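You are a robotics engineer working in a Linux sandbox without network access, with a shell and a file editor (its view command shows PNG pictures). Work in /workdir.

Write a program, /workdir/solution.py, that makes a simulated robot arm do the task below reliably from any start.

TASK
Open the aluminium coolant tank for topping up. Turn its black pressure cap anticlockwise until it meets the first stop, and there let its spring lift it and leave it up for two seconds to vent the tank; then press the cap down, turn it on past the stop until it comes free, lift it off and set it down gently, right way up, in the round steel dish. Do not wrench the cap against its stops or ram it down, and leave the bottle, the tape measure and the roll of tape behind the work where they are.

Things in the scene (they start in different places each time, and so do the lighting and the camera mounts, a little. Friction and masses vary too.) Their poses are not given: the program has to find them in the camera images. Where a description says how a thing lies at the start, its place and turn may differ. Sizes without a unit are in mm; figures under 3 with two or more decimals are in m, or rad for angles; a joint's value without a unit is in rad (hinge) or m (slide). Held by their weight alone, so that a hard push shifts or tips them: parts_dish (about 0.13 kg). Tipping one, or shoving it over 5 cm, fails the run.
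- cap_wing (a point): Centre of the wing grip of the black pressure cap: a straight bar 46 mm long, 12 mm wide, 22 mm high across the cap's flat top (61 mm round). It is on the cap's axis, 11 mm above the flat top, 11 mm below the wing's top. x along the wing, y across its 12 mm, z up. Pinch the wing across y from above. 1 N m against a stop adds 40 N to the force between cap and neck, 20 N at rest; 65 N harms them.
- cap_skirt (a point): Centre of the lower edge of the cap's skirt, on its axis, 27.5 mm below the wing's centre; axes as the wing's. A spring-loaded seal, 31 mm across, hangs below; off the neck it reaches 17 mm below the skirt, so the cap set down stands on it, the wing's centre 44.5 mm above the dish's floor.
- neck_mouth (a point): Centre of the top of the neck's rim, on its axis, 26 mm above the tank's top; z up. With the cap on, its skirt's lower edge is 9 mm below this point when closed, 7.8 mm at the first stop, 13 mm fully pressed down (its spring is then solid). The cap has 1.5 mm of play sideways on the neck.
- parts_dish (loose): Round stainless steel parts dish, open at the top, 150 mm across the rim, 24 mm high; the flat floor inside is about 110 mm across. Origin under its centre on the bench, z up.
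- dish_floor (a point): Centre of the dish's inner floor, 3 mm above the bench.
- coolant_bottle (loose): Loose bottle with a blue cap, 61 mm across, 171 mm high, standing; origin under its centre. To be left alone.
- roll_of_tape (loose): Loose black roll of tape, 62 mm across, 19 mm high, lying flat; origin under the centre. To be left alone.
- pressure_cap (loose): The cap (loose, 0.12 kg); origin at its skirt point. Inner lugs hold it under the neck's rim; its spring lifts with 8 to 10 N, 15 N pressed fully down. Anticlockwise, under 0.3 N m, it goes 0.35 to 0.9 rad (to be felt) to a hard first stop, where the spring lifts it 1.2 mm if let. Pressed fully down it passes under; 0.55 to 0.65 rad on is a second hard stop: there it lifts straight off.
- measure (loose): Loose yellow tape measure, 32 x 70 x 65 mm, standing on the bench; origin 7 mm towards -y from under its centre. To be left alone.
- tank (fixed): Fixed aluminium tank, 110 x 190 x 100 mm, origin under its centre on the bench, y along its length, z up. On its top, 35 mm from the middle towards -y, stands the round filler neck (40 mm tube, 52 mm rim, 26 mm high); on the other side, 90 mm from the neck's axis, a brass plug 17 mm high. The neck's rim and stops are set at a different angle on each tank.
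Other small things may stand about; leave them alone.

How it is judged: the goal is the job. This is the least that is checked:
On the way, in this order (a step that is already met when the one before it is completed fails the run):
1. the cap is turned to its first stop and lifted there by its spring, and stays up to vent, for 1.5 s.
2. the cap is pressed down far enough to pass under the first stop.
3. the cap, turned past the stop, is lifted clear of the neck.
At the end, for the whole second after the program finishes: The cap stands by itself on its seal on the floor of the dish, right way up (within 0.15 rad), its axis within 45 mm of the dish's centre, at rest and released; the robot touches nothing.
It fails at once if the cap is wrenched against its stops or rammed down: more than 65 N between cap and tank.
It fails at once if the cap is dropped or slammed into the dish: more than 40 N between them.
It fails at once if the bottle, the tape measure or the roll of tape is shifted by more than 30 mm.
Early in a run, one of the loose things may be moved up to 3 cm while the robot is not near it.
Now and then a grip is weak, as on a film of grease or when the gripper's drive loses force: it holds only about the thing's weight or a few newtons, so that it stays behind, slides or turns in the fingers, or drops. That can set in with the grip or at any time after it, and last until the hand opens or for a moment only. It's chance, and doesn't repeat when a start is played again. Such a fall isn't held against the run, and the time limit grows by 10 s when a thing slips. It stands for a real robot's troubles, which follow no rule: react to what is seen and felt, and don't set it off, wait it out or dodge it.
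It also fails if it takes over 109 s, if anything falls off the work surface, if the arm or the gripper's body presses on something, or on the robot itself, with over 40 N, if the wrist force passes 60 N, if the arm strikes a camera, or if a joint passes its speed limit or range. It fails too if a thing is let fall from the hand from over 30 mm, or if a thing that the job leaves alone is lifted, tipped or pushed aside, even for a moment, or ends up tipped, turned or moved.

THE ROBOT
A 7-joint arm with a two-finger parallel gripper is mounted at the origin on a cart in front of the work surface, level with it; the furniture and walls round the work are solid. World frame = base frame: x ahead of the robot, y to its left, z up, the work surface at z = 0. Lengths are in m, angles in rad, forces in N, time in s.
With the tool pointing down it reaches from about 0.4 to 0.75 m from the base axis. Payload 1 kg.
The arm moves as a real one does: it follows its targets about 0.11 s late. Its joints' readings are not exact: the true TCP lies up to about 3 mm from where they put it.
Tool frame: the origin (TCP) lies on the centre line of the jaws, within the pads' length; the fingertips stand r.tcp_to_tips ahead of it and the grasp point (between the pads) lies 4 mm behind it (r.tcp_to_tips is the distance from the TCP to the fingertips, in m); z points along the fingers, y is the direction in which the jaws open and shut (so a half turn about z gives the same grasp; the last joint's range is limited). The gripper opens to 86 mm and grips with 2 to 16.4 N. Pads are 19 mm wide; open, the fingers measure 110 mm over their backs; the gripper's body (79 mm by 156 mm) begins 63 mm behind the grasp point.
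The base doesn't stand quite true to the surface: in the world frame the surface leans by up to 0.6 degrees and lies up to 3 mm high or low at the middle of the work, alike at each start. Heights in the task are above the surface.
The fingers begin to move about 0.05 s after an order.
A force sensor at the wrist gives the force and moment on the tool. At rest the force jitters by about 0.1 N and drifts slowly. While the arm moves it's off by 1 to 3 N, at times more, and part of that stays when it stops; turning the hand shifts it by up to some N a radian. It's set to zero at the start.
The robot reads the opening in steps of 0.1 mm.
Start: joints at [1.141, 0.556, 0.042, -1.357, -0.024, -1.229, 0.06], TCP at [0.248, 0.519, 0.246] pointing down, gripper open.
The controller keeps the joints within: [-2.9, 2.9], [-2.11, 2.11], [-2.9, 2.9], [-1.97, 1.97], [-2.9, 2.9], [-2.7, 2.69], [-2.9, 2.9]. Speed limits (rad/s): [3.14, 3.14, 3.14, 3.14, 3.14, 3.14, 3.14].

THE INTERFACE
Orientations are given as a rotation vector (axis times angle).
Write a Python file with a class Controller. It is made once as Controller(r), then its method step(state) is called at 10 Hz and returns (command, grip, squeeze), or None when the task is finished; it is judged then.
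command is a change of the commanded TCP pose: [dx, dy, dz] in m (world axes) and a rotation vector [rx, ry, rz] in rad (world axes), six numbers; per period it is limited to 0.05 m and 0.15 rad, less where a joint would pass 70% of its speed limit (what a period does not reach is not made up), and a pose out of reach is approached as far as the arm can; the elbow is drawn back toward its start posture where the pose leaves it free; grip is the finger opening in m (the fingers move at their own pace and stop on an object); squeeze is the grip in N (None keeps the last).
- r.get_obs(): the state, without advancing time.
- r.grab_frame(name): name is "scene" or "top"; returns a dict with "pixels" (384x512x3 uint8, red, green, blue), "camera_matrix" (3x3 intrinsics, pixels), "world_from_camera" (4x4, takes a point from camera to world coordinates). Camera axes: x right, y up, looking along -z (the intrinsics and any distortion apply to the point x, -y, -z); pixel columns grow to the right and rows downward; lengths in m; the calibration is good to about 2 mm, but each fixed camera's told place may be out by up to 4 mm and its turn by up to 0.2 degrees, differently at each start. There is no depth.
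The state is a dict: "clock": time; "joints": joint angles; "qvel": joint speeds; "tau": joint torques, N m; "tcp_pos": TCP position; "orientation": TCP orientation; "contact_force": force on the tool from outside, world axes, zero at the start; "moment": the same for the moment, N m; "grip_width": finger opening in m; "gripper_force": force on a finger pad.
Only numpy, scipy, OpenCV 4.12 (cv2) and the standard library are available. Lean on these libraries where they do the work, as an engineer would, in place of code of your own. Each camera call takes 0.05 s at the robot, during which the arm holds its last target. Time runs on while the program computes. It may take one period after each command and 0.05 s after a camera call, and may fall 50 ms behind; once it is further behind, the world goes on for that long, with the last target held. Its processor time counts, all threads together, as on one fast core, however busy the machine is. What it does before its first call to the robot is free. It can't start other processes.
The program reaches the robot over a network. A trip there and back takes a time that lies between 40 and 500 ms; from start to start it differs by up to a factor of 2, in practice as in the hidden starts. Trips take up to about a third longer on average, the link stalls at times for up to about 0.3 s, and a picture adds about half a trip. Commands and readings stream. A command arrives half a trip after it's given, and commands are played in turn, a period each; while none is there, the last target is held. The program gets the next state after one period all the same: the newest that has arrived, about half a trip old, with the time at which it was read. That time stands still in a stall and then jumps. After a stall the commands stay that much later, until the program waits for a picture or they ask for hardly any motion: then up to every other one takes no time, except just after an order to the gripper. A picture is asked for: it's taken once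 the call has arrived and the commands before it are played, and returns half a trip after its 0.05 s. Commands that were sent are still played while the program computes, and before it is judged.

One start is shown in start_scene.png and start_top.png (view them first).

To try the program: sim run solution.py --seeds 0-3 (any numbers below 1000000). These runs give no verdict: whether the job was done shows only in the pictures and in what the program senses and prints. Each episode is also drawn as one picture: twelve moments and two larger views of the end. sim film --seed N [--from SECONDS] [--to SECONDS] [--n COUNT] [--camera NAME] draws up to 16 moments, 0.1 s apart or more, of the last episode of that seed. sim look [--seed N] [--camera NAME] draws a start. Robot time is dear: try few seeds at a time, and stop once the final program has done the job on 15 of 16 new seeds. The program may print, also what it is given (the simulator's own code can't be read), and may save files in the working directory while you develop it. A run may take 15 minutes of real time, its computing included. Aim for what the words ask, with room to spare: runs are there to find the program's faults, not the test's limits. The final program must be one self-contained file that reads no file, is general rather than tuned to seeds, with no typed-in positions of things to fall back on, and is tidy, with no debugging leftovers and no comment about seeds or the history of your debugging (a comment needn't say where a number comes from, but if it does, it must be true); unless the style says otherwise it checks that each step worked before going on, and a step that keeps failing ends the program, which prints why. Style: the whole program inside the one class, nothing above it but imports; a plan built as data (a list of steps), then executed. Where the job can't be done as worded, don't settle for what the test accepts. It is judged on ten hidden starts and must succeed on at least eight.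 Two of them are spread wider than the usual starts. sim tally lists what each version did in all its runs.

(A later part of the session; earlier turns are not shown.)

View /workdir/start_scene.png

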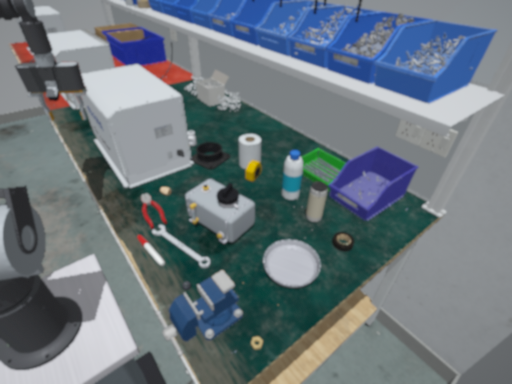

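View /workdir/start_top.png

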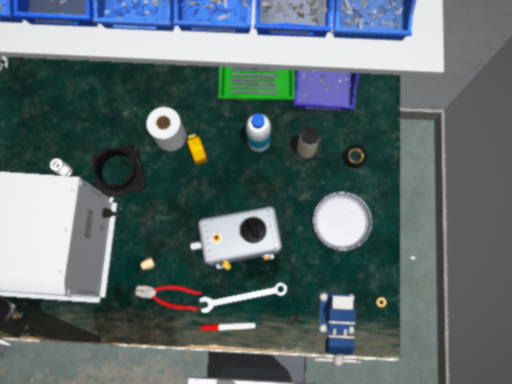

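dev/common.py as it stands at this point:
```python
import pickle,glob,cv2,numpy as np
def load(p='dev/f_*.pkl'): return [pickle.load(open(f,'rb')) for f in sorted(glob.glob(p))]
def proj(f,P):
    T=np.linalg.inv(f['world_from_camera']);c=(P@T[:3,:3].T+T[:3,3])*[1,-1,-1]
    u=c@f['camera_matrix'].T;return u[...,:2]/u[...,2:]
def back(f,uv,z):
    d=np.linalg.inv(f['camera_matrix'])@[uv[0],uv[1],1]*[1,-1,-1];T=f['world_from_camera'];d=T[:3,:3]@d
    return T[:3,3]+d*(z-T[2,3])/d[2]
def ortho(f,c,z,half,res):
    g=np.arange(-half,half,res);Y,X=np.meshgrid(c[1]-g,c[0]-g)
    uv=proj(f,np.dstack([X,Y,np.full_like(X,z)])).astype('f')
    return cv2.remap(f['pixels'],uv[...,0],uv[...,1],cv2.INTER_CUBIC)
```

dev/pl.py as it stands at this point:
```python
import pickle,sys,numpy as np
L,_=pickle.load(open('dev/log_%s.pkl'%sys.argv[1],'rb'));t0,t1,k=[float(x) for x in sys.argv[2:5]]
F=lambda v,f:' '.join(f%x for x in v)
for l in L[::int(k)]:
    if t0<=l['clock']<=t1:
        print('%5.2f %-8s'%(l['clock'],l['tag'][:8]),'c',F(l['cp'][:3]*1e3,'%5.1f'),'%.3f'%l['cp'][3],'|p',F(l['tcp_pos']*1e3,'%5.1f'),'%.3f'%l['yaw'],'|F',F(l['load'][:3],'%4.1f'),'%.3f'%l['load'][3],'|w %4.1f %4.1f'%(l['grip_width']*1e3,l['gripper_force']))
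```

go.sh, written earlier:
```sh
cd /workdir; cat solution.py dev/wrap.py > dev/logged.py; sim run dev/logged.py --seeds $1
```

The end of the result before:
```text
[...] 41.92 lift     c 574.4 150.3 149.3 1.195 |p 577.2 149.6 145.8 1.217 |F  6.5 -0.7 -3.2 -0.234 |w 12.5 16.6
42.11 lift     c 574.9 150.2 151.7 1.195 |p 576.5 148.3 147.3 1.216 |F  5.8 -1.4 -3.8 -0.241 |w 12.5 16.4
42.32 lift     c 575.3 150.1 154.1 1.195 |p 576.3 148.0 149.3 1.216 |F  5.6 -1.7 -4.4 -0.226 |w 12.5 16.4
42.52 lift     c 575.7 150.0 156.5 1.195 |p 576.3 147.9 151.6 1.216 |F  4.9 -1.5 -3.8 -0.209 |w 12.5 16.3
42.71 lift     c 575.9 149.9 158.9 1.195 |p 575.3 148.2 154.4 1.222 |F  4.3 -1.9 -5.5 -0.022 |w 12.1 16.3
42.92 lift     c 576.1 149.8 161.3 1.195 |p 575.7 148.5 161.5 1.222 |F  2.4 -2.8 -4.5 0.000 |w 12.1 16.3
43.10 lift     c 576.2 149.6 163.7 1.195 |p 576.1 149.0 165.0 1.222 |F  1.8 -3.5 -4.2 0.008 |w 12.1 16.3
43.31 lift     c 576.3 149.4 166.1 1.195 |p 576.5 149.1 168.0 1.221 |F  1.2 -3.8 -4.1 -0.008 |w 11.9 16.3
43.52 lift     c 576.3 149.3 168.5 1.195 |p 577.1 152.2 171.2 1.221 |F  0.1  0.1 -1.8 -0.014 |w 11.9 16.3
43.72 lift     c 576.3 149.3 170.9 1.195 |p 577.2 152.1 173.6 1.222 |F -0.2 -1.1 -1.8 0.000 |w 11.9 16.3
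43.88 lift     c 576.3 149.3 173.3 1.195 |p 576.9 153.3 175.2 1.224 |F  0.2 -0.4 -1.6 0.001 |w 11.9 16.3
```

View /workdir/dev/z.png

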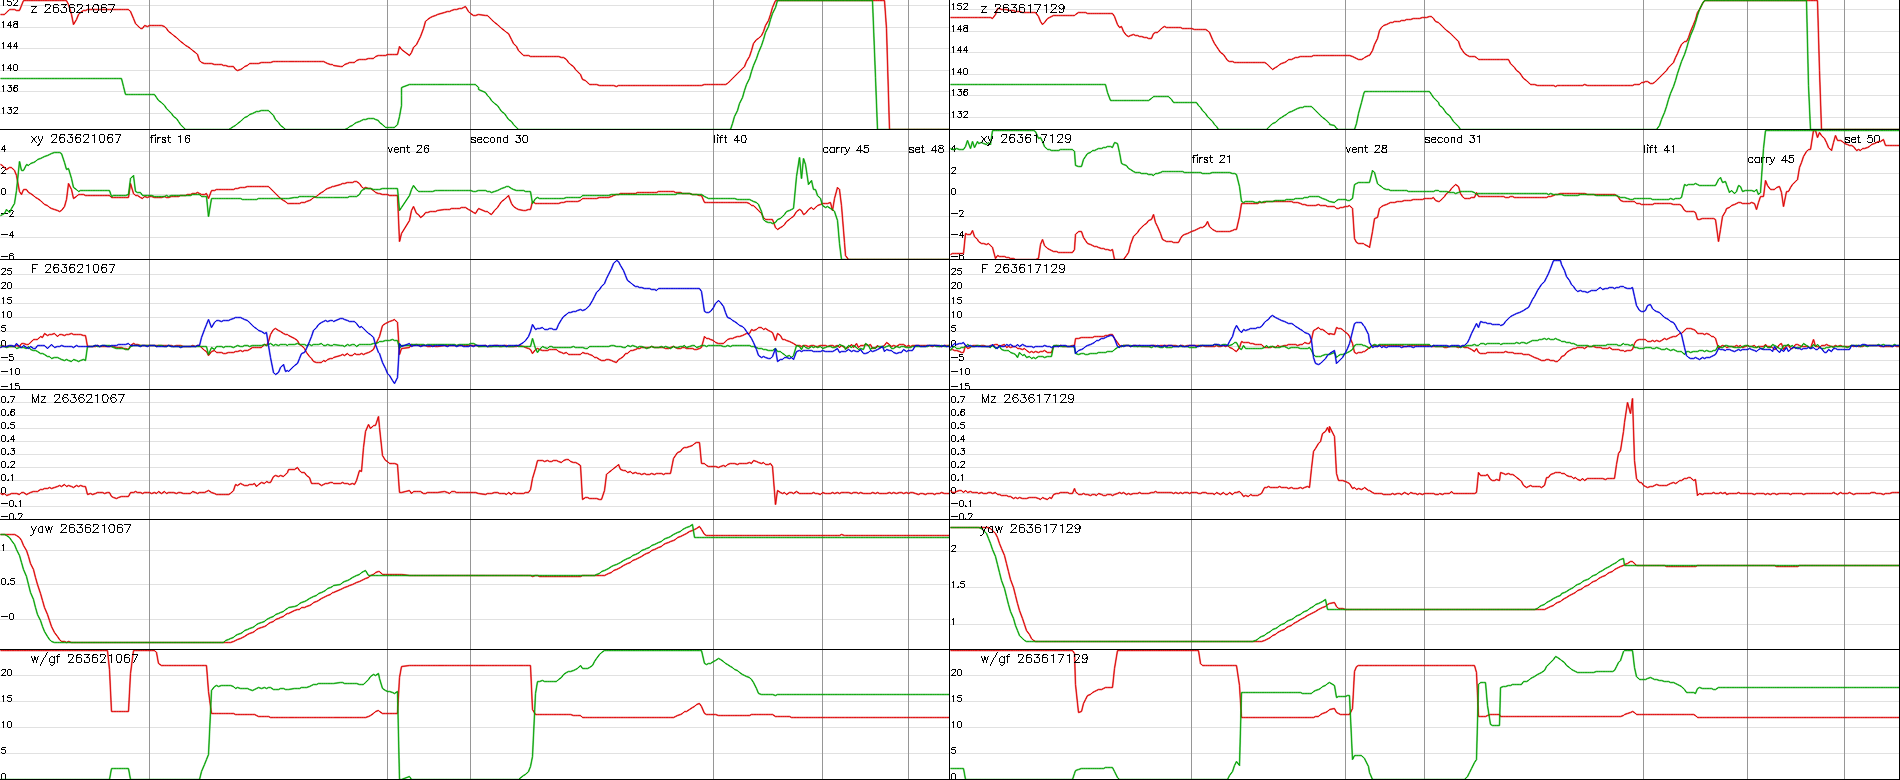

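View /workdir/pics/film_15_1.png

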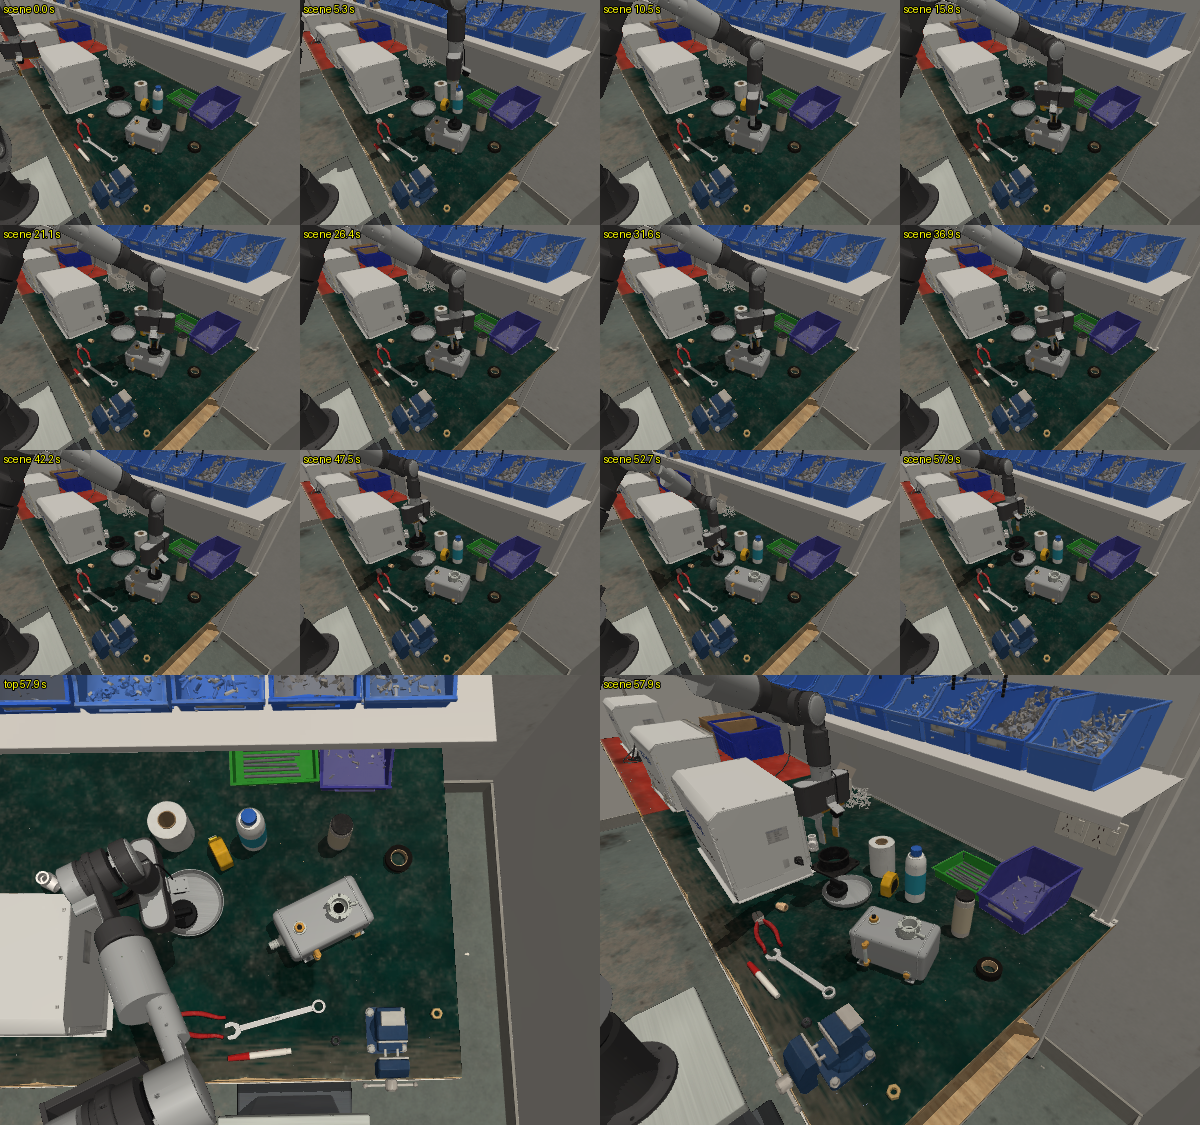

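```bash
cd /workdir; cat > dev/c.py <<'E'
import sys;sys.path.insert(0,'dev')
from common import *
D=load()
ds=[(.579,.2346),(.5305,-.108),(.519,-.109),(.546,.2346),(.5437,-.204),(.585,.106),(.6135,-.064),(.486,.143),(.5236,-.1495),(.613,-.189),(.51,.162),(.5,-.194)]
a=np.linspace(0,6.28,60);u=np.c_[np.cos(a),np.sin(a)]
for d,c in zip(D,ds):
  for n in('top','scene'):
    f=d[n][0];o=[]
    for r in(.02,.06,.07,.085,.1):
        uv=proj(f,np.c_[c+r*u,np.full(60,.024)]).round().astype(int);o.append(np.median(f['pixels'][uv[:,1],uv[:,0]],0).astype(int))
    print(n,*o,end=' | ')
  print()
E
python3 dev/c.py;  python3 dev/pl.py 263617129 32 35 1;python3 dev/pl.py 263617129 38.5 45 2; sim tally
```

```text
top [205 207 205] [192 194 193] [131 134 133] [21 50 42] [27 52 44] | scene [185 188 187] [164 166 166] [140 143 142] [58 83 76] [38 69 61] | 
top [226 226 229] [206 208 212] [148 150 154] [23 55 47] [20 54 47] | scene [190 194 200] [172 176 182] [144 149 154] [55 80 76] [48 77 73] | 
top [209 207 208] [201 199 200] [119 118 119] [18 46 39] [16 47 41] | scene [198 198 203] [175 175 179] [131 136 138] [42 73 68] [34 72 66] | 
top [234 229 236] [206 197 209] [137 131 140] [22 52 47] [22 52 46] | scene [190 187 195] [165 163 170] [138 138 144] [48 74 70] [36 69 65] | 
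top [243 241 247] [229 226 235] [147 144 155] [23 66 58] [20 66 57] | scene [195 192 202] [181 178 188] [143 141 150] [44 76 71] [44 77 71] | 
top [250 246 250] [234 227 234] [146 140 148] [24 60 52] [27 59 51] | scene [205 198 207] [179 172 182] [146 142 150] [44 71 64] [36 71 63] | 
top [251 250 250] [242 238 242] [162 158 169] [54 80 76] [48 76 71] | scene [203 198 210] [192 188 199] [156 153 163] [52 78 75] [45 74 71] | 
top [235 236 237] [212 215 215] [126 129 129] [21 53 47] [23 57 49] | scene [186 189 190] [155 159 159] [122 127 127] [52 75 70] [44 74 68] | 
top [250 251 253] [241 241 245] [157 156 161] [25 66 55] [24 65 55] | scene [206 204 208] [197 195 199] [160 159 163] [53 82 75] [47 78 71] | 
top [225 225 233] [203 203 216] [149 150 161] [30 60 55] [29 58 53] | scene [184 185 192] [177 178 185] [155 156 163] [53 79 73] [50 77 71] | 
top [242 244 245] [221 226 227] [139 143 145] [28 56 49] [28 57 50] | scene [190 195 201] [166 170 176] [141 147 152] [86 98 99] [41 70 65] | 
top [228 228 231] [214 215 219] [146 147 151] [15 49 43] [16 49 43] | scene [224 225 230] [184 184 189] [156 158 162] [27 67 62] [29 66 61] | 
32.10 second   c 572.3 -99.3 138.2 1.203 |p 574.8 -99.2 147.8 1.203 |F -0.3 -0.1 -0.1 0.003 |w 22.1  0.0
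32.20 second   c 572.3 -99.3 137.7 1.203 |p 575.0 -99.2 147.4 1.203 |F -0.3 -0.2  0.1 -0.010 |w 22.1  0.0
32.30 second   c 572.3 -99.3 137.2 1.203 |p 575.2 -99.2 147.0 1.203 |F -0.3 -0.2  0.2 0.001 |w 22.1  0.0
32.39 second   c 572.3 -99.3 136.7 1.203 |p 575.4 -99.2 146.7 1.203 |F -0.2 -0.1  0.0 0.004 |w 22.1  0.0
32.50 second   c 572.3 -99.3 136.2 1.203 |p 575.2 -99.2 146.0 1.203 |F -0.4 -0.1  0.2 0.005 |w 22.1  0.0
32.60 second   c 572.3 -99.3 135.7 1.203 |p 574.5 -99.1 145.0 1.203 |F -0.2 -0.4 -0.1 0.003 |w 22.1  0.0
32.70 second   c 572.3 -99.3 135.2 1.203 |p 574.3 -99.1 144.4 1.203 |F -0.3 -0.2  0.3 0.001 |w 22.1  0.0
32.79 second   c 572.3 -99.3 134.7 1.203 |p 574.1 -99.1 143.9 1.203 |F -0.4 -0.1  0.3 0.004 |w 22.1  0.0
32.90 second   c 572.3 -99.3 134.2 1.203 |p 574.1 -99.1 143.4 1.203 |F -0.4  0.0  1.2 0.003 |w 22.1  0.5
32.99 second   c 572.3 -99.3 134.1 1.203 |p 574.1 -99.1 143.3 1.203 |F -0.9  0.2  2.7 -0.001 |w 22.1  1.2
33.08 second   c 572.3 -99.3 134.1 1.203 |p 574.1 -99.1 143.3 1.203 |F -1.3  0.2  4.3 0.002 |w 22.1  2.0
33.19 second   c 572.3 -99.3 134.2 1.203 |p 574.2 -99.1 143.2 1.203 |F -1.8  0.6  6.6 0.006 |w 22.1  3.2
33.30 second   c 572.3 -99.3 134.3 1.203 |p 574.7 -99.3 143.2 1.203 |F -0.9  0.1  7.7 -0.006 |w 20.7  3.7
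33.40 second   c 572.3 -99.3 134.4 1.203 |p 574.3 -99.3 142.7 1.199 |F -2.2  0.2  6.5 -0.163 |w 12.2 18.4
33.50 second   c 572.2 -99.3 134.6 1.203 |p 574.3 -99.3 142.8 1.199 |F -2.5  1.0  8.6 -0.138 |w 12.2 18.6
33.59 second   c 572.2 -99.3 134.7 1.203 |p 574.3 -99.3 142.8 1.200 |F -2.6  0.8  8.2 -0.138 |w 12.2 18.6
33.69 second   c 572.1 -99.3 134.9 1.203 |p 574.3 -99.3 142.8 1.200 |F -2.5  0.5  8.1 -0.140 |w 12.2 18.6
33.78 second   c 572.1 -99.3 135.0 1.203 |p 574.2 -99.3 142.8 1.199 |F -2.2  1.0  8.0 -0.142 |w 12.3 14.1
33.90 second   c 572.0 -99.2 135.2 1.203 |p 574.2 -99.3 142.8 1.200 |F -2.3  0.9  7.7 -0.107 |w 12.5 10.6
34.00 second   c 572.0 -99.2 134.6 1.203 |p 574.2 -99.3 142.8 1.200 |F -2.2  0.9  7.6 -0.099 |w 12.5 10.4
34.10 second   c 571.9 -99.2 134.0 1.203 |p 574.2 -99.3 142.8 1.200 |F -2.3  0.9  7.5 -0.099 |w 12.5 10.4
34.20 second   c 571.9 -99.2 133.4 1.203 |p 574.2 -99.3 142.8 1.200 |F -2.2  0.7  7.4 -0.106 |w 12.5 10.4
34.30 second   c 571.8 -99.2 132.8 1.203 |p 574.2 -99.3 142.8 1.200 |F -2.2  0.7  7.5 -0.099 |w 12.5 10.4
34.38 second   c 571.8 -99.2 132.2 1.203 |p 574.2 -99.3 142.8 1.198 |F -2.2  0.6  7.3 -0.164 |w 12.2 17.8
34.49 second   c 571.8 -99.2 131.6 1.203 |p 574.2 -99.3 142.8 1.199 |F -2.2  0.8  7.5 -0.153 |w 12.2 17.8
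34.60 second   c 571.7 -99.1 131.0 1.203 |p 574.2 -99.3 142.8 1.198 |F -2.0  0.9  8.5 -0.142 |w 12.2 18.0
34.70 second   c 571.7 -99.1 130.4 1.203 |p 574.2 -99.3 142.7 1.198 |F -2.4  1.0  9.7 -0.152 |w 12.2 18.1
34.80 second   c 571.6 -99.1 129.8 1.203 |p 574.2 -99.3 142.1 1.198 |F -2.3  0.8 10.1 -0.148 |w 12.2 18.2
34.90 second   c 571.6 -99.1 129.2 1.203 |p 574.2 -99.3 141.7 1.199 |F -2.3  0.8 10.5 -0.149 |w 12.2 18.2
34.99 second   c 571.6 -99.1 128.6 1.203 |p 574.2 -99.3 141.2 1.199 |F -2.5  0.8 11.1 -0.135 |w 12.2 18.2
38.60 second   c 568.6 -97.7 127.8 1.689 |p 574.4 -99.4 138.0 1.605 |F -0.5  0.3 19.5 -0.110 |w 12.2 20.8
38.80 second   c 568.6 -97.7 127.9 1.725 |p 574.4 -99.4 138.0 1.641 |F -0.4  0.2 20.3 -0.115 |w 12.2 20.9
38.99 second   c 568.6 -97.7 127.8 1.761 |p 574.4 -99.4 138.0 1.675 |F -0.9  0.2 20.2 -0.108 |w 12.2 20.9
39.19 second   c 568.6 -97.7 127.9 1.797 |p 574.4 -99.4 138.0 1.711 |F -0.6  0.6 20.2 -0.116 |w 12.2 20.9
39.40 second   c 568.6 -97.7 127.9 1.833 |p 574.4 -99.5 138.0 1.749 |F -1.2  0.6 20.1 -0.112 |w 12.2 20.9
39.60 second   c 568.6 -97.7 127.9 1.869 |p 574.1 -99.6 138.0 1.779 |F -1.1  0.3 20.4 -0.306 |w 12.2 22.6
39.80 second   c 568.5 -97.7 128.0 1.905 |p 573.8 -99.7 138.0 1.809 |F -1.5  0.8 20.7 -0.482 |w 12.3 24.7
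40.00 second   c 568.5 -97.7 128.0 1.802 |p 573.8 -99.7 138.0 1.839 |F -1.6  0.5 20.1 -0.701 |w 12.7 26.7
40.20 second   c 568.5 -97.7 128.0 1.802 |p 573.8 -99.8 138.0 1.868 |F -1.3  0.6 20.3 -0.734 |w 13.0 27.7
40.39 second   c 568.5 -97.7 127.6 1.802 |p 573.6 -99.8 138.0 1.812 |F  1.9 -0.7 14.1 -0.116 |w 12.5 19.8
40.59 second   c 568.6 -97.7 126.8 1.802 |p 573.6 -99.8 138.4 1.804 |F  2.3 -0.9 12.2 -0.080 |w 12.5 19.3
40.79 lift     c 568.7 -97.8 129.2 1.802 |p 573.5 -99.8 138.6 1.801 |F  2.3 -0.7 12.5 -0.055 |w 12.5 19.3
40.98 lift     c 568.7 -97.8 131.6 1.802 |p 573.6 -99.8 138.3 1.801 |F  1.7 -0.5 14.5 -0.052 |w 12.5 19.6
41.20 lift     c 568.8 -97.8 134.0 1.802 |p 573.6 -99.8 138.4 1.801 |F  1.6 -0.8 12.4 -0.058 |w 12.5 19.3
41.38 lift     c 568.8 -97.8 136.4 1.802 |p 573.6 -99.8 139.3 1.800 |F  1.7 -0.9 11.6 -0.060 |w 12.5 19.2
41.60 lift     c 568.9 -97.9 138.8 1.802 |p 573.6 -99.8 140.3 1.800 |F  2.5 -1.1 10.1 -0.060 |w 12.5 19.0
41.80 lift     c 569.0 -97.9 141.2 1.802 |p 573.6 -99.8 141.3 1.800 |F  2.8 -1.4  9.2 -0.068 |w 12.5 18.8
42.00 lift     c 569.2 -98.0 143.6 1.802 |p 573.6 -99.8 142.2 1.800 |F  3.3 -1.4  8.0 -0.082 |w 12.5 18.7
42.20 lift     c 569.4 -98.1 146.0 1.802 |p 573.5 -99.8 143.9 1.800 |F  3.7 -1.8  5.9 -0.085 |w 12.5 18.3
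42.39 lift     c 569.7 -98.2 148.4 1.802 |p 573.4 -99.7 145.5 1.800 |F  4.3 -1.9  3.8 -0.099 |w 12.5 18.0
42.58 lift     c 570.1 -98.4 150.8 1.802 |p 572.9 -98.5 146.2 1.800 |F  6.0 -1.8 -3.2 -0.113 |w 12.5 16.7
42.79 lift     c 570.6 -98.6 153.2 1.802 |p 572.9 -98.4 148.0 1.800 |F  6.0 -2.4 -4.5 -0.123 |w 12.5 16.8
42.98 lift     c 571.0 -98.7 155.6 1.802 |p 572.8 -98.4 150.2 1.800 |F  5.6 -2.0 -4.0 -0.105 |w 12.3 16.7
43.19 lift     c 571.3 -98.9 158.0 1.802 |p 572.1 -98.5 152.0 1.803 |F  4.5 -1.7 -4.6 0.004 |w 11.9 17.7
43.40 lift     c 571.6 -99.0 160.4 1.802 |p 572.2 -98.5 155.2 1.803 |F  4.1 -2.1 -4.3 0.003 |w 11.9 17.6
43.59 lift     c 571.9 -99.1 162.8 1.802 |p 572.2 -98.5 160.1 1.802 |F  3.9 -1.8 -4.0 0.006 |w 11.9 17.6
43.80 lift     c 572.1 -99.2 165.2 1.802 |p 572.2 -98.5 165.4 1.802 |F  3.3 -1.5 -3.4 -0.006 |w 11.9 17.4
43.99 lift     c 572.2 -99.2 167.6 1.802 |p 570.1 -98.0 168.4 1.801 |F -1.0  0.2 -0.9 0.004 |w 11.9 17.7
44.19 lift     c 572.2 -99.2 170.0 1.802 |p 572.4 -98.2 171.2 1.802 |F  0.1 -0.4 -1.1 0.004 |w 11.9 17.7
44.38 lift     c 572.2 -99.2 172.4 1.802 |p 573.2 -98.5 173.5 1.802 |F -0.4  0.2 -1.3 0.007 |w 11.9 17.7
44.60 lift     c 572.2 -99.2 174.8 1.802 |p 573.4 -99.0 176.3 1.802 |F -0.0 -0.1 -1.4 0.005 |w 11.9 17.7
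44.79 lift     c 572.2 -99.2 177.2 1.802 |p 573.6 -99.1 178.6 1.802 |F  0.0 -0.4 -1.5 -0.000 |w 11.9 17.7
45.00 lift     c 572.2 -99.2 179.6 1.802 |p 573.7 -98.6 181.1 1.802 |F  0.1 -0.4 -1.6 0.006 |w 11.9 17.7
version 1, dev/grab.py: 2 runs, on seeds 0-1; peak wrist force 1 N, highest fall 0 mm, largest shift of a thing to be left alone 0 mm
version 2, dev/grab.py: 10 runs, on seeds 2-11; peak wrist force 1 N, highest fall 0 mm, largest shift of a thing to be left alone 0 mm
version 3, dev/exp1.py: 1 runs, on seeds 0; peak wrist force 12 N, highest fall 0 mm, largest shift of a thing to be left alone 0 mm
version 4, dev/logged.py: 2 runs, on seeds 0-1; peak wrist force 33 N, highest fall 0 mm, largest shift of a thing to be left alone 0 mm
The program as it stands hasn't run.
```

```bash
cd /workdir; cat > solution.py <<'E'
import cv2
import numpy as np
from scipy.optimize import least_squares
from scipy.spatial.transform import Rotation


class Controller:
    """Vents the coolant tank, takes its pressure cap off and stands it in the dish.

    The job is the list of steps made in __init__. A step is a generator that yields once a
    control period. It checks its own result and raises Setback if that is wrong; the plan
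    says where to go on from there.
    """

    class Setback(Exception):
        """A step did not work. Arguments: the kind of trouble, and what was seen or felt."""

    PERIOD = 0.1
    START_TARGET = (0.248, 0.519, 0.246)  # the controller's target before the first command
    WORK_CENTRE, WORK_REACH = (0.55, 0.0), 0.42  # the square searched in the pictures
    TRAVEL_HEIGHT = 0.33
    MAX_SETBACKS = 4  # for each step

    CAP_RADIUS = 0.0305
    WING_LENGTH, WING_WIDTH = 0.046, 0.012
    CLOSED_TOP = 0.1335  # the cap's flat top above the bench when closed
    STANDING_TOP = 0.0335  # the flat top above whatever the cap stands on
    VENT_RISE, PRESS_DEPTH = 0.0012, 0.004  # both from the closed height
    DISH_RADIUS, DISH_RIM, DISH_FLOOR = 0.075, 0.024, 0.003

    PAD_WIDTH = 0.019
    OPEN, LOOSE = 0.080, 0.024
    LIGHT, FIRM = 2.0, 16.4
    REST_FORCE, PRESS_FORCE = 4.0, 18.0
    STOP_TORQUE = 0.33
    TWIST_STIFFNESS = 12.0  # N m / rad, hand to wing
    # Rough yield of the arm in m/N: outward, sideways, up.
    COMPLIANCE = 1e-3 * np.array([[0.6, 0.0, 0.22], [0.0, 0.5, 0.0], [0.22, 0.0, 0.22]])

    def __init__(self, r):
        self.r = r
        self.state = r.get_obs()
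        self.fresh = True
        self.target = np.r_[self.START_TARGET, 0.0]
        self.target[3] = self.yaw
        self.grip, self.squeeze = self.OPEN, self.LIGHT
        self.bias = np.zeros((3, 4))
        self.closed_z = None
        regrip = {"slip": "regrip at stop"}
        self.plan = [
            # name, action, {trouble: step to go on from}; the step itself is the default
            ("look", self.look, {}),
            ("approach", self.approach, {}),
            ("centre", self.centre, {"missed": "look"}),
            ("grip", self.grip_closed_cap, {"missed": "look"}),
            ("turn to first stop", self.turn_to_first_stop, {"slip": "grip"}),
            ("vent", self.vent, {"not up": "grip"}),
            ("regrip at stop", self.take_wing, {}),
            ("press", self.press, regrip),
            ("turn to second stop", self.turn_to_second_stop, regrip),
            ("lift", self.lift, regrip),
            ("carry", self.carry, {}),
            ("set down", self.set_down, {}),
            ("inspect", self.inspect, {}),
        ]
        self.runner = self.execute()

    def step(self, state):
        self.fresh = state["clock"] > self.state["clock"]
        self.state = state
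        before = self.target.copy()
        if next(self.runner, "finished") == "finished":
            return None
        change = self.target - before
        return np.r_[change[:3], 0.0, 0.0, change[3]], self.grip, self.squeeze

    def execute(self):
        names = [name for name, _, _ in self.plan]
        setbacks = dict.fromkeys(names, 0)
        index = 0
        while index < len(self.plan):
            self.name, action, remedies = self.plan[index]
            try:
                yield from action()
                index += 1
            except self.Setback as setback:
                trouble, reason = setback.args
                print(f"{self.state['clock']:.1f} s, {self.name}: {reason}")
                setbacks[self.name] += 1
                if setbacks[self.name] >= self.MAX_SETBACKS:
                    print(f"Giving up: '{self.name}' keeps failing ({reason}).")
                    return
                index = names.index(remedies.get(trouble, self.name))
        print("Done: the tank is vented and open, and the cap stands in the dish.")

    def require(self, condition, trouble, reason):
        if not condition:
            raise self.Setback(trouble, reason)

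    # Readings

    @property
    def pos(self):
        return np.array(self.state["tcp_pos"])

    @property
    def yaw(self):
        """Heading of the tool's x axis, unwrapped to lie near the commanded one."""
        x = Rotation.from_rotvec(self.state["orientation"]).as_matrix()[:, 0]
        return self.target[3] + np.angle(complex(x[0], x[1]) * np.exp(-1j * self.target[3]))

    @property
    def width(self):
        return self.state["grip_width"]

    @property
    def bias_terms(self):
        return np.array([1.0, np.cos(self.yaw), np.sin(self.yaw)])

    @property
    def load(self):
        """Force and moment about z, less the sensor's offset, part of which turns with the hand."""
        return np.r_[self.state["contact_force"], self.state["moment"][2]] - self.bias_terms @ self.bias

    @property
    def slip(self):
        """How far the wing has turned between the pads, from how far it has prised them open."""
        return max(self.width - self.WING_WIDTH - 0.0002, 0.0) / self.PAD_WIDTH

    # Pictures

    @staticmethod
    def project(frame, points):
        t = np.linalg.inv(frame["world_from_camera"])
        uvw = ((points @ t[:3, :3].T + t[:3, 3]) * [1, -1, -1]) @ frame["camera_matrix"].T
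        return (uvw[..., :2] / uvw[..., 2:]).astype(np.float32)

    def sample(self, frame, xy, z):
        """The picture's colours at an array of points on the level z."""
        uv = self.project(frame, np.dstack([xy, np.full(xy.shape[:2], z)]))
        return cv2.remap(frame["pixels"], uv, None, cv2.INTER_CUBIC).astype(np.float32)

    @staticmethod
    def grid(centre, half, pitch):
        g = np.arange(-round(half / pitch), round(half / pitch) + 1) * pitch
        return np.dstack(np.meshgrid(g, g, indexing="ij")) + centre

    def ring_mean(self, image, inner, outer, pitch):
        radius = np.linalg.norm(self.grid(0, outer, pitch), axis=2)
        kernel = ((radius >= inner) & (radius <= outer)).astype(np.float32)
        return cv2.filter2D(image, -1, kernel / kernel.sum())

    def fit_circle(self, frame, centre, z, radius, sign):
        """Centre of a round outline that is brighter outside (sign 1) or inside (sign -1),
        and the share of it that was seen."""
        angles = np.linspace(0, 2 * np.pi, 60, endpoint=False)
        rays = np.c_[np.cos(angles), np.sin(angles)]
        radii = radius + np.arange(-0.008, 0.008, 0.0005)
        for _ in range(2):
            red = self.sample(frame, centre + rays[:, None] * radii[:, None], z)[..., 0]
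            slope = sign * np.gradient(cv2.GaussianBlur(red, (7, 1), 1.5), axis=1)
            edge = centre + rays * radii[slope.argmax(axis=1), None]
            clear = slope.max(axis=1) > 2.0
            fit = least_squares(lambda c: clear * (np.linalg.norm(edge - c[:2], axis=1) - c[2]),
                                [*centre, radius], loss="cauchy", f_scale=0.001)
            centre = fit.x[:2]
        right_size = abs(fit.x[2] - radius) < 0.004
        return centre, right_size * np.mean(clear & (np.abs(fit.fun) < 0.002))

    def find_cap(self, frame, near, reach, top):
        """A dark disc on bright metal, its flat top at about the given height."""
        pitch, level = 0.003, top - 0.008
        xy = self.grid(near, reach, pitch)
        view = self.sample(frame, xy, level)
        score = (self.ring_mean(view[..., 0], 0.035, 0.046, pitch)
                 - 1.5 * self.ring_mean(view.max(axis=2), 0, 0.026, pitch))
        return self.fit_circle(frame, xy.reshape(-1, 2)[score.argmax()], level, self.CAP_RADIUS, 1)

    def wing_heading(self, frame, centre, top):
        """Direction of the wing's edges, from the structure tensor over the cap's top."""
        xy = self.grid(centre, 0.032, 0.001)
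        shade = np.log(self.sample(frame, xy, top + 0.011).mean(axis=2) + 10)
        gx, gy = np.gradient(cv2.GaussianBlur(shade, (0, 0), 1))
        weight = np.clip((0.020 - np.linalg.norm(xy - centre, axis=2)) / 0.005, 0, 1)
        slope = gx + 1j * gy
        slope -= np.average(slope, weights=weight)
        return np.angle(-np.sum(weight * slope ** 2)) / 2

    def find_dish(self, frame, near, reach):
        """A bright disc on the dark bench, and the share of its rim that was seen."""
        pitch = 0.003
        xy = self.grid(near, reach + 0.09, pitch)
        bright = np.clip((self.sample(frame, xy, self.DISH_RIM).min(axis=2) - 65) / 40, 0, 1)
        score = self.ring_mean(bright, 0.04, 0.071, pitch) - self.ring_mean(bright, 0.08, 0.09, pitch)
        score[np.abs(xy - near).max(axis=2) > reach] = -1
        return self.fit_circle(frame, xy.reshape(-1, 2)[score.argmax()], self.DISH_RIM, self.DISH_RADIUS, -1)

    def track_dish(self):
        """The dish is loose: find it again with whichever camera the arm leaves a view."""
        for camera in ("top", "scene"):
            centre, seen = self.find_dish(self.r.grab_frame(camera), self.dish, 0.045)
            print("dish", camera, centre - self.dish, seen)
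            if seen > 0.45:
                self.dish = centre
                return

    def clearest_yaw(self, place):
        """Heading at which the ends of the gripper's body overhang the fewest things."""
        def cost(yaw):
            across, along = np.meshgrid(np.linspace(-0.055, 0.055, 12), np.r_[-0.14:-0.08:0.01, 0.09:0.145:0.01])
            points = place @ [1, 1j] + (across + 1j * along) * np.exp(1j * yaw)
            red = self.sample(self.overview, np.dstack([points.real, points.imag]), 0.08)[..., 0]
            return np.mean(red > 80) + 0.05 * abs(yaw - self.target[3])
        return min(np.arctan2(place[1], place[0]) + np.linspace(-1.6, 1.6, 17), key=cost)

    # Motion

    def wait(self, seconds):
        end = self.state["clock"] + seconds
        while self.state["clock"] < end - 0.03:
            yield

    def glide(self, pos, yaw=None, speed=0.3):
        start = self.target.copy()
        change = np.r_[pos, start[3] if yaw is None else yaw] - start
        duration = 1.5 * max(np.linalg.norm(change[:3]) / speed, abs(change[3]) / 1.2)
        for u in np.linspace(0, 1, int(duration / self.PERIOD) + 3)[1:]:
            self.target = start + change * u * u * (3 - 2 * u)
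            yield

    def settle(self, tolerance=0.002):
        """Wait, for a limited time, until the hand has reached its target."""
        yield from self.wait(0.3)
        end = self.state["clock"] + 1.5
        while self.state["clock"] < end and (np.abs(self.pos - self.target[:3]).max() > tolerance
                                             or abs(self.yaw - self.target[3]) > 0.03):
            yield
        miss = np.linalg.norm(self.pos - self.target[:3])
        self.require(miss < 0.012, "missed", f"the hand stopped {miss * 1000:.0f} mm from its target")

    def mean(self, read, count=3):
        values = []
        while len(values) < count:
            yield
            if self.fresh:
                values.append(read())
        return np.mean(values, axis=0)

    def tare(self):
        self.bias[0] += yield from self.mean(lambda: self.load)

    def open_jaws(self, width):
        self.grip, self.squeeze = width, self.FIRM
        end = self.state["clock"] + 2.0
        while self.width < width - 0.003 and self.state["clock"] < end:
            yield

    def touch(self, lowest, speed=0.004):
        """Go down until something is felt, and take that place as the anchor for hold()."""
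        yield from self.tare()
        while self.load[2] < 1.5:
            self.require(self.pos[2] > lowest, "missed", "felt nothing at the expected height")
            self.target[2] -= speed * self.PERIOD * self.fresh
            yield
        self.anchor, self.windup = self.pos, np.zeros(3)
        print("touch", self.state["clock"], self.pos, self.load)

    def hold(self, press, vertical=1.0):
        """One period of force control about the anchor: press down, and give way sideways."""
        turn = Rotation.from_euler("z", np.arctan2(self.anchor[1], self.anchor[0])).as_matrix()
        wanted = np.array([0.0, 0.0, press])
        error = (self.load[:3] - wanted) * [1, 1, vertical]
        error -= np.clip(error, -0.7, 0.7)
        self.windup = np.clip(self.windup + 0.08 * error * self.fresh, -12, 12)
        self.target[:3] = self.anchor + turn @ self.COMPLIANCE @ turn.T @ (0.3 * error + self.windup - wanted)

    def feel_across(self, size):
        """Close lightly until a pad meets the wing; the opening left shows how far off centre it is."""
        yield from self.tare()
        self.grip, self.squeeze = 0.0, self.LIGHT
        end = self.state["clock"] + 2.0
        while self.state["gripper_force"] < 0.5 and self.state["clock"] < end:
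            yield
        yield from self.wait(0.5)
        axis = np.array([-np.sin(self.yaw), np.cos(self.yaw)])
        push, width, at = yield from self.mean(lambda: [self.load[:2] @ axis, self.width, self.pos[:2] @ axis])
        self.require(-0.004 < width - size < 0.032, "missed", f"felt {width * 1000:.0f} mm across the wing")
        print("feel", push, width, at + np.sign(push) * max(width - size, 0) / 2 - self.cap @ axis)
        self.cap = self.cap + axis * (at + np.sign(push) * max(width - size, 0) / 2 - self.cap @ axis)

    def let_go(self):
        """Open round the wing, line up with it and take the fingertips off the cap."""
        self.target[3] = self.heading
        self.grip = self.LOOSE
        height = max(self.pos[2], self.closed_z + self.VENT_RISE) + 0.004
        yield
        yield from self.glide([*self.cap, height], speed=0.04)
        yield from self.open_jaws(self.LOOSE)
        yield from self.settle()

    def land_on_cap(self):
        if self.grip == 0.0:
            yield from self.let_go()
        yield from self.touch(self.pos[2] - 0.016)

    def clasp(self):
        self.grip, self.squeeze = 0.0, self.FIRM
        for _ in self.wait(0.8):
            self.hold(self.REST_FORCE)
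            yield
        self.require(abs(self.width - self.WING_WIDTH) < 0.004, "missed",
                     f"the jaws closed to {self.width * 1000:.0f} mm")

    def turn(self, press, speed, slow_from, limit):
        """Turn anticlockwise until the cap resists or lags in the jaws; returns the last torque."""
        while True:
            torque = -self.load[3]
            self.heading = self.yaw - self.slip - max(torque, 0) / self.TWIST_STIFFNESS
            if torque > self.STOP_TORQUE or self.slip > 0.07:
                self.cap = self.pos[:2]
                self.target[3] = self.heading + 0.02
                print("turn", self.state["clock"], self.heading - self.closed_heading, self.load, self.slip)
                return torque
            self.require(self.heading < limit, "slip", "no stop was felt")
            careful = self.target[3] > slow_from or torque > 0.25
            self.target[3] += (0.08 if careful else speed) * self.PERIOD * self.fresh
            self.hold(press)
            yield

    # Steps

    def look(self):
        self.overview = frame = self.r.grab_frame("top")
        self.cap, seen = self.find_cap(frame, self.WORK_CENTRE, self.WORK_REACH, self.CLOSED_TOP)
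        self.require(seen > 0.5, "unseen", "the cap was not found")
        azimuth = np.arctan2(self.cap[1], self.cap[0])
        heading = self.wing_heading(frame, self.cap, self.CLOSED_TOP)
        # Of the two equal grasps, the one that keeps the last joint near mid-range while turning.
        self.heading = heading + np.pi * round((azimuth - heading - np.pi / 4) / np.pi)
        self.closed_heading = self.heading
        self.dish, seen = self.find_dish(frame, self.WORK_CENTRE, self.WORK_REACH - 0.05)
        self.require(seen > 0.5, "unseen", "the dish was not found")
        print(self.cap, self.heading, self.dish)
        yield

    def approach(self):
        crosswise = self.heading + np.pi / 2
        yield from self.glide([*self.target[:2], self.TRAVEL_HEIGHT])
        yield from self.glide([*self.cap, self.TRAVEL_HEIGHT], crosswise, 0.4)
        yield from self.glide([*self.cap, self.CLOSED_TOP + self.r.tcp_to_tips + 0.035])
        yield from self.settle(0.003)

    def centre(self):
        """Find the cap's axis by touch, along the wing and then across it."""
        level = self.CLOSED_TOP + self.r.tcp_to_tips + 0.009
        yield from self.glide([*self.cap, level], speed=0.06)
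        yield from self.settle()
        yield from self.feel_across(self.WING_LENGTH)
        yield from self.open_jaws(self.OPEN)
        # This swing covers the headings used for turning the cap, so it calibrates the sensor.
        terms, loads = [], []
        for motion in (self.wait(0.4), self.glide([*self.cap, level], self.heading), self.settle()):
            for _ in motion:
                terms.append(self.bias_terms)
                loads.append(self.load)
                yield
        self.bias += np.linalg.lstsq(np.array(terms), np.array(loads), rcond=None)[0]
        yield from self.feel_across(self.WING_WIDTH)
        self.grip = self.LOOSE
        yield from self.glide([*self.cap, level - 0.002], speed=0.03)
        yield from self.open_jaws(self.LOOSE)
        yield from self.settle(0.0015)

    def grip_closed_cap(self):
        if self.closed_z is None:
            yield from self.land_on_cap()
            self.closed_z = self.anchor[2]
        elif self.grip == 0.0:
            yield from self.land_on_cap()
        yield from self.clasp()

    def turn_to_first_stop(self):
        torque = yield from self.turn(self.REST_FORCE, 0.15, np.inf, self.closed_heading + 1.1)
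        turned = self.heading - self.closed_heading
        self.require(torque > 0.2 and turned > 0.25, "slip",
                     f"the wing turned in the jaws after {turned:.2f} rad, at {torque:.2f} N m")

    def vent(self):
        """Leave the cap to its spring for two seconds, then feel that it has come up."""
        yield from self.let_go()
        free_since = self.state["clock"]
        yield from self.wait(1.0)
        self.track_dish()
        yield from self.wait(free_since + 2.0 - self.state["clock"])
        yield from self.land_on_cap()
        rise = self.anchor[2] - self.closed_z
        print("rise", rise)
        self.require(rise > self.VENT_RISE / 2, "not up", f"the cap rose only {rise * 1000:.1f} mm")
        self.stop_heading = self.heading

    def take_wing(self):
        if self.grip == 0.0:
            yield from self.land_on_cap()
        yield from self.clasp()

    def press(self):
        solid = self.closed_z - self.PRESS_DEPTH
        start = self.anchor[2]
        for u in np.linspace(0, 1, 16):
            self.anchor[2] = start + u * (solid - start)
            force = np.interp(u, [0, 0.2, 1], [self.REST_FORCE, 10, 15])
            self.hold(force, vertical=0.0)
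            yield
        end = self.state["clock"] + 4.0
        while self.load[2] < self.PRESS_FORCE - 2.5 or self.pos[2] > solid + 0.001:
            self.require(self.state["clock"] < end, "slip", "the cap does not go fully down")
            self.hold(self.PRESS_FORCE)
            yield
        print("press", self.pos[2] - self.closed_z)

    def turn_to_second_stop(self):
        torque = yield from self.turn(self.PRESS_FORCE, 0.2, self.stop_heading + 0.5, self.stop_heading + 0.9)
        turned = self.heading - self.stop_heading
        self.require(torque > 0.2 and turned > 0.47, "slip",
                     f"held up {turned:.2f} rad past the first stop, at {torque:.2f} N m")

    def lift(self):
        self.anchor = self.pos
        start = self.anchor[2]
        while self.anchor[2] < self.closed_z + 0.042:
            risen = self.anchor[2] - start
            self.anchor[2] += (0.0007 if risen < 0.018 else 0.002) * self.fresh
            self.hold(np.interp(risen, [0, 0.002, 0.009], [self.PRESS_FORCE, 12, 0]), vertical=0.0)
            self.require(self.load[2] > -8, "slip", "the cap is still caught under the rim")
            yield

    def carry(self):
        yield from self.glide([*self.dish, self.target[2]], self.clearest_yaw(self.dish), 0.35)
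        yield from self.glide([*self.dish, self.DISH_FLOOR + self.STANDING_TOP + self.r.tcp_to_tips + 0.014])
        yield from self.settle(0.004)

    def set_down(self):
        yield from self.touch(0.03, 0.006)
        yield from self.glide(self.anchor)
        yield from self.wait(0.3)
        yield from self.open_jaws(0.04)
        yield from self.glide([*self.dish, self.TRAVEL_HEIGHT])

    def inspect(self):
        yield from self.glide([0.42, -np.sign(self.dish[1]) * 0.2, self.TRAVEL_HEIGHT], 0, 0.4)
        yield from self.settle(0.005)
        self.track_dish()
        cap, seen = self.find_cap(self.r.grab_frame("top"), self.dish, 0.1, self.DISH_FLOOR + self.STANDING_TOP)
        print("end", cap - self.dish, seen)
E
sh dev/go.sh 2-5
```

```text
seed 2: ran (53.4 s)
  peaks (forces smoothed over 0.04 s; joint_speed as a share of its limit): {'wrist_N': 29.97, 'joint_speed': 0.56}
  printed:
    LOG 121955231
    [0.51697573 0.12973133] -0.1909229081555923 [ 0.51898453 -0.10917547]
    feel 3.8013881565767647 0.04995933333333333 0.0020950740327281836
    feel -3.5719217350163928 0.012603999999999999 -0.0014139868910904851
    touch 15.725 [0.51522659 0.12825764 0.14129384] [-0.79079421  0.18935992  2.78617757 -0.01063697]
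    turn 22.0417 0.7151916562946051 [-2.31412697  0.45604954  7.52505595 -0.39734566] 0.0
    dish top [0.01494042 0.00978391] 1.0
    touch 26.9083 [0.5165913  0.12801869 0.14254999] [-1.25255343e-01 -1.50204728e-01  1.92023865e+00  1.02477823e-03]
    rise 0.0012561411167168468
    press -0.0040708977033716565
    turn 37.3083 1.2832835589880744 [-0.89442448  1.60733285 22.20935025 -0.33515426] 0.0
    touch 47.0 [ 0.53436312 -0.09983122  0.04498375] [-0.40593038  0.4969238   2.821677    0.00695333]
    dish top [0.00055006 0.00010257] 0.9833333333333333
    end [ 0.00207143 -0.00054049] 0.9166666666666666
    Done: the tank is vented and open, and the cap stands in the dish.
seed 3: ran (51.75 s, 0.05 s of it while the program computed)
  peaks (forces smoothed over 0.04 s; joint_speed as a share of its limit): {'wrist_N': 26.15, 'joint_speed': 0.42}
  printed:
    LOG 75566939
    [ 0.56051948 -0.20153996] 0.37774321721683446 [0.54609907 0.234693  ]
    feel -3.6367715934521847 0.04612333333333333 -0.0012876963544532494
    feel 3.5247918022842555 0.012101666666666665 2.0842141719212837e-05
    touch 16.2917 [ 0.56219712 -0.20156611  0.142486  ] [-0.37624254  0.19972653  2.42254089 -0.00257465]
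    turn 20.675 0.4399406919807852 [-1.37079155  1.54532799  6.35256055 -0.41550145] 0.0
    dish top [ 0.02112301 -0.00802008] 0.9833333333333333
    touch 25.5417 [ 0.56318464 -0.20168443  0.14355226] [-0.21534698  0.14842355  2.81717609  0.005329  ]
    rise 0.0010662598303134985
    press -0.004229690786428653
    turn 34.5583 1.0205145249300158 [-0.53289144  1.66319287 20.87840935 -0.34284497] 0.0
    touch 44.95 [0.56768484 0.22626116 0.04411379] [-1.00281656  0.04032953  2.82332427 -0.00455952]
    dish top [ 3.18531648e-04 -3.05332839e-06] 1.0
    end [-0.00220103 -0.0051316 ] 0.9166666666666666
    Done: the tank is vented and open, and the cap stands in the dish.
seed 4: ran (53.36 s)
  peaks (forces smoothed over 0.04 s; joint_speed as a share of its limit): {'wrist_N': 30.49, 'joint_speed': 0.55}
  printed:
    LOG 74531168
    [0.49968511 0.12439199] -0.16377635547212016 [ 0.54364348 -0.20415725]
    feel -4.10126223353501 0.05493699999999999 -0.0055335702941137765
    feel 2.1474313847719597 0.012466999999999999 0.000434354483377003
    touch 15.9083 [0.50582115 0.12347766 0.14125734] [-0.81352732 -0.13588993  2.73087071 -0.01212818]
    turn 21.5 0.6347919419895183 [-1.99434296  1.19694556  6.96566664 -0.34909913] 0.0
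    dish top [ 0.01804327 -0.00863691] 0.9833333333333333
    touch 26.1 [0.50797698 0.12391466 0.14254444] [1.64138991e-01 3.75372652e-01 1.65626530e+00 2.98976140e-04]
    rise 0.0012870973111038797
    press -0.0040290248175608445
    turn 36.7833 1.2197132717350982 [-0.63315201  1.54200952 21.78962554 -0.34122678] 0.0
    touch 46.6083 [ 0.56206307 -0.21338945  0.04538767] [-8.69491002e-01  6.75268426e-01  2.63714699e+00 -2.15470169e-03]
    dish top [ 0.00031041 -0.0003283 ] 0.9833333333333333
    end [-0.00802259 -0.00072466] 1.0
    Done: the tank is vented and open, and the cap stands in the dish.
seed 5: ran (54.52 s)
  peaks (forces smoothed over 0.04 s; joint_speed as a share of its limit): {'wrist_N': 28.61, 'joint_speed': 0.43}
  printed:
    LOG 74704380
    [ 0.49668375 -0.18461397] 0.1299855734191558 [0.5850897  0.10574215]
    feel -3.6402870104091964 0.04635166666666667 -0.0015074207383800609
    feel -4.033759424179671 0.012786666666666667 -0.001525941017556709
    touch 16.3167 [ 0.49885691 -0.18648588  0.14217183] [-6.76756001e-01  2.58994585e-01  2.30241114e+00 -6.84782829e-04]
    turn 22.6333 0.7352706520891295 [ 0.44816743 -0.71291416  5.75875687 -0.3635858 ] 0.0
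    dish top [-0.02592152  0.0117778 ] 0.95
    touch 27.5 [ 0.50087612 -0.18786952  0.14329573] [ 0.17653489  0.27986755  2.95081957 -0.00462574]
    rise 0.0011239027626799292
    press -0.004166870930388339
    turn 36.1 1.3026707450916355 [-0.90605204  1.50743377 21.18628521 -0.35422556] 0.0
    touch 47.8 [0.56060841 0.11731404 0.04430601] [-1.13006091  0.31127599  5.4969049  -0.00694269]
    dish top [ 1.36253611e-04 -3.42084781e-05] 0.9333333333333333
    end [-0.00186844  0.00052046] 1.0
    Done: the tank is vented and open, and the cap stands in the dish.
seed 2 drawn, picture: /workdir/pics/film_19_2.png
seed 3 drawn, picture: /workdir/pics/film_19_3.png
seed 4 drawn, picture: /workdir/pics/film_19_4.png
seed 5 drawn, picture: /workdir/pics/film_19_5.png
4 run
```

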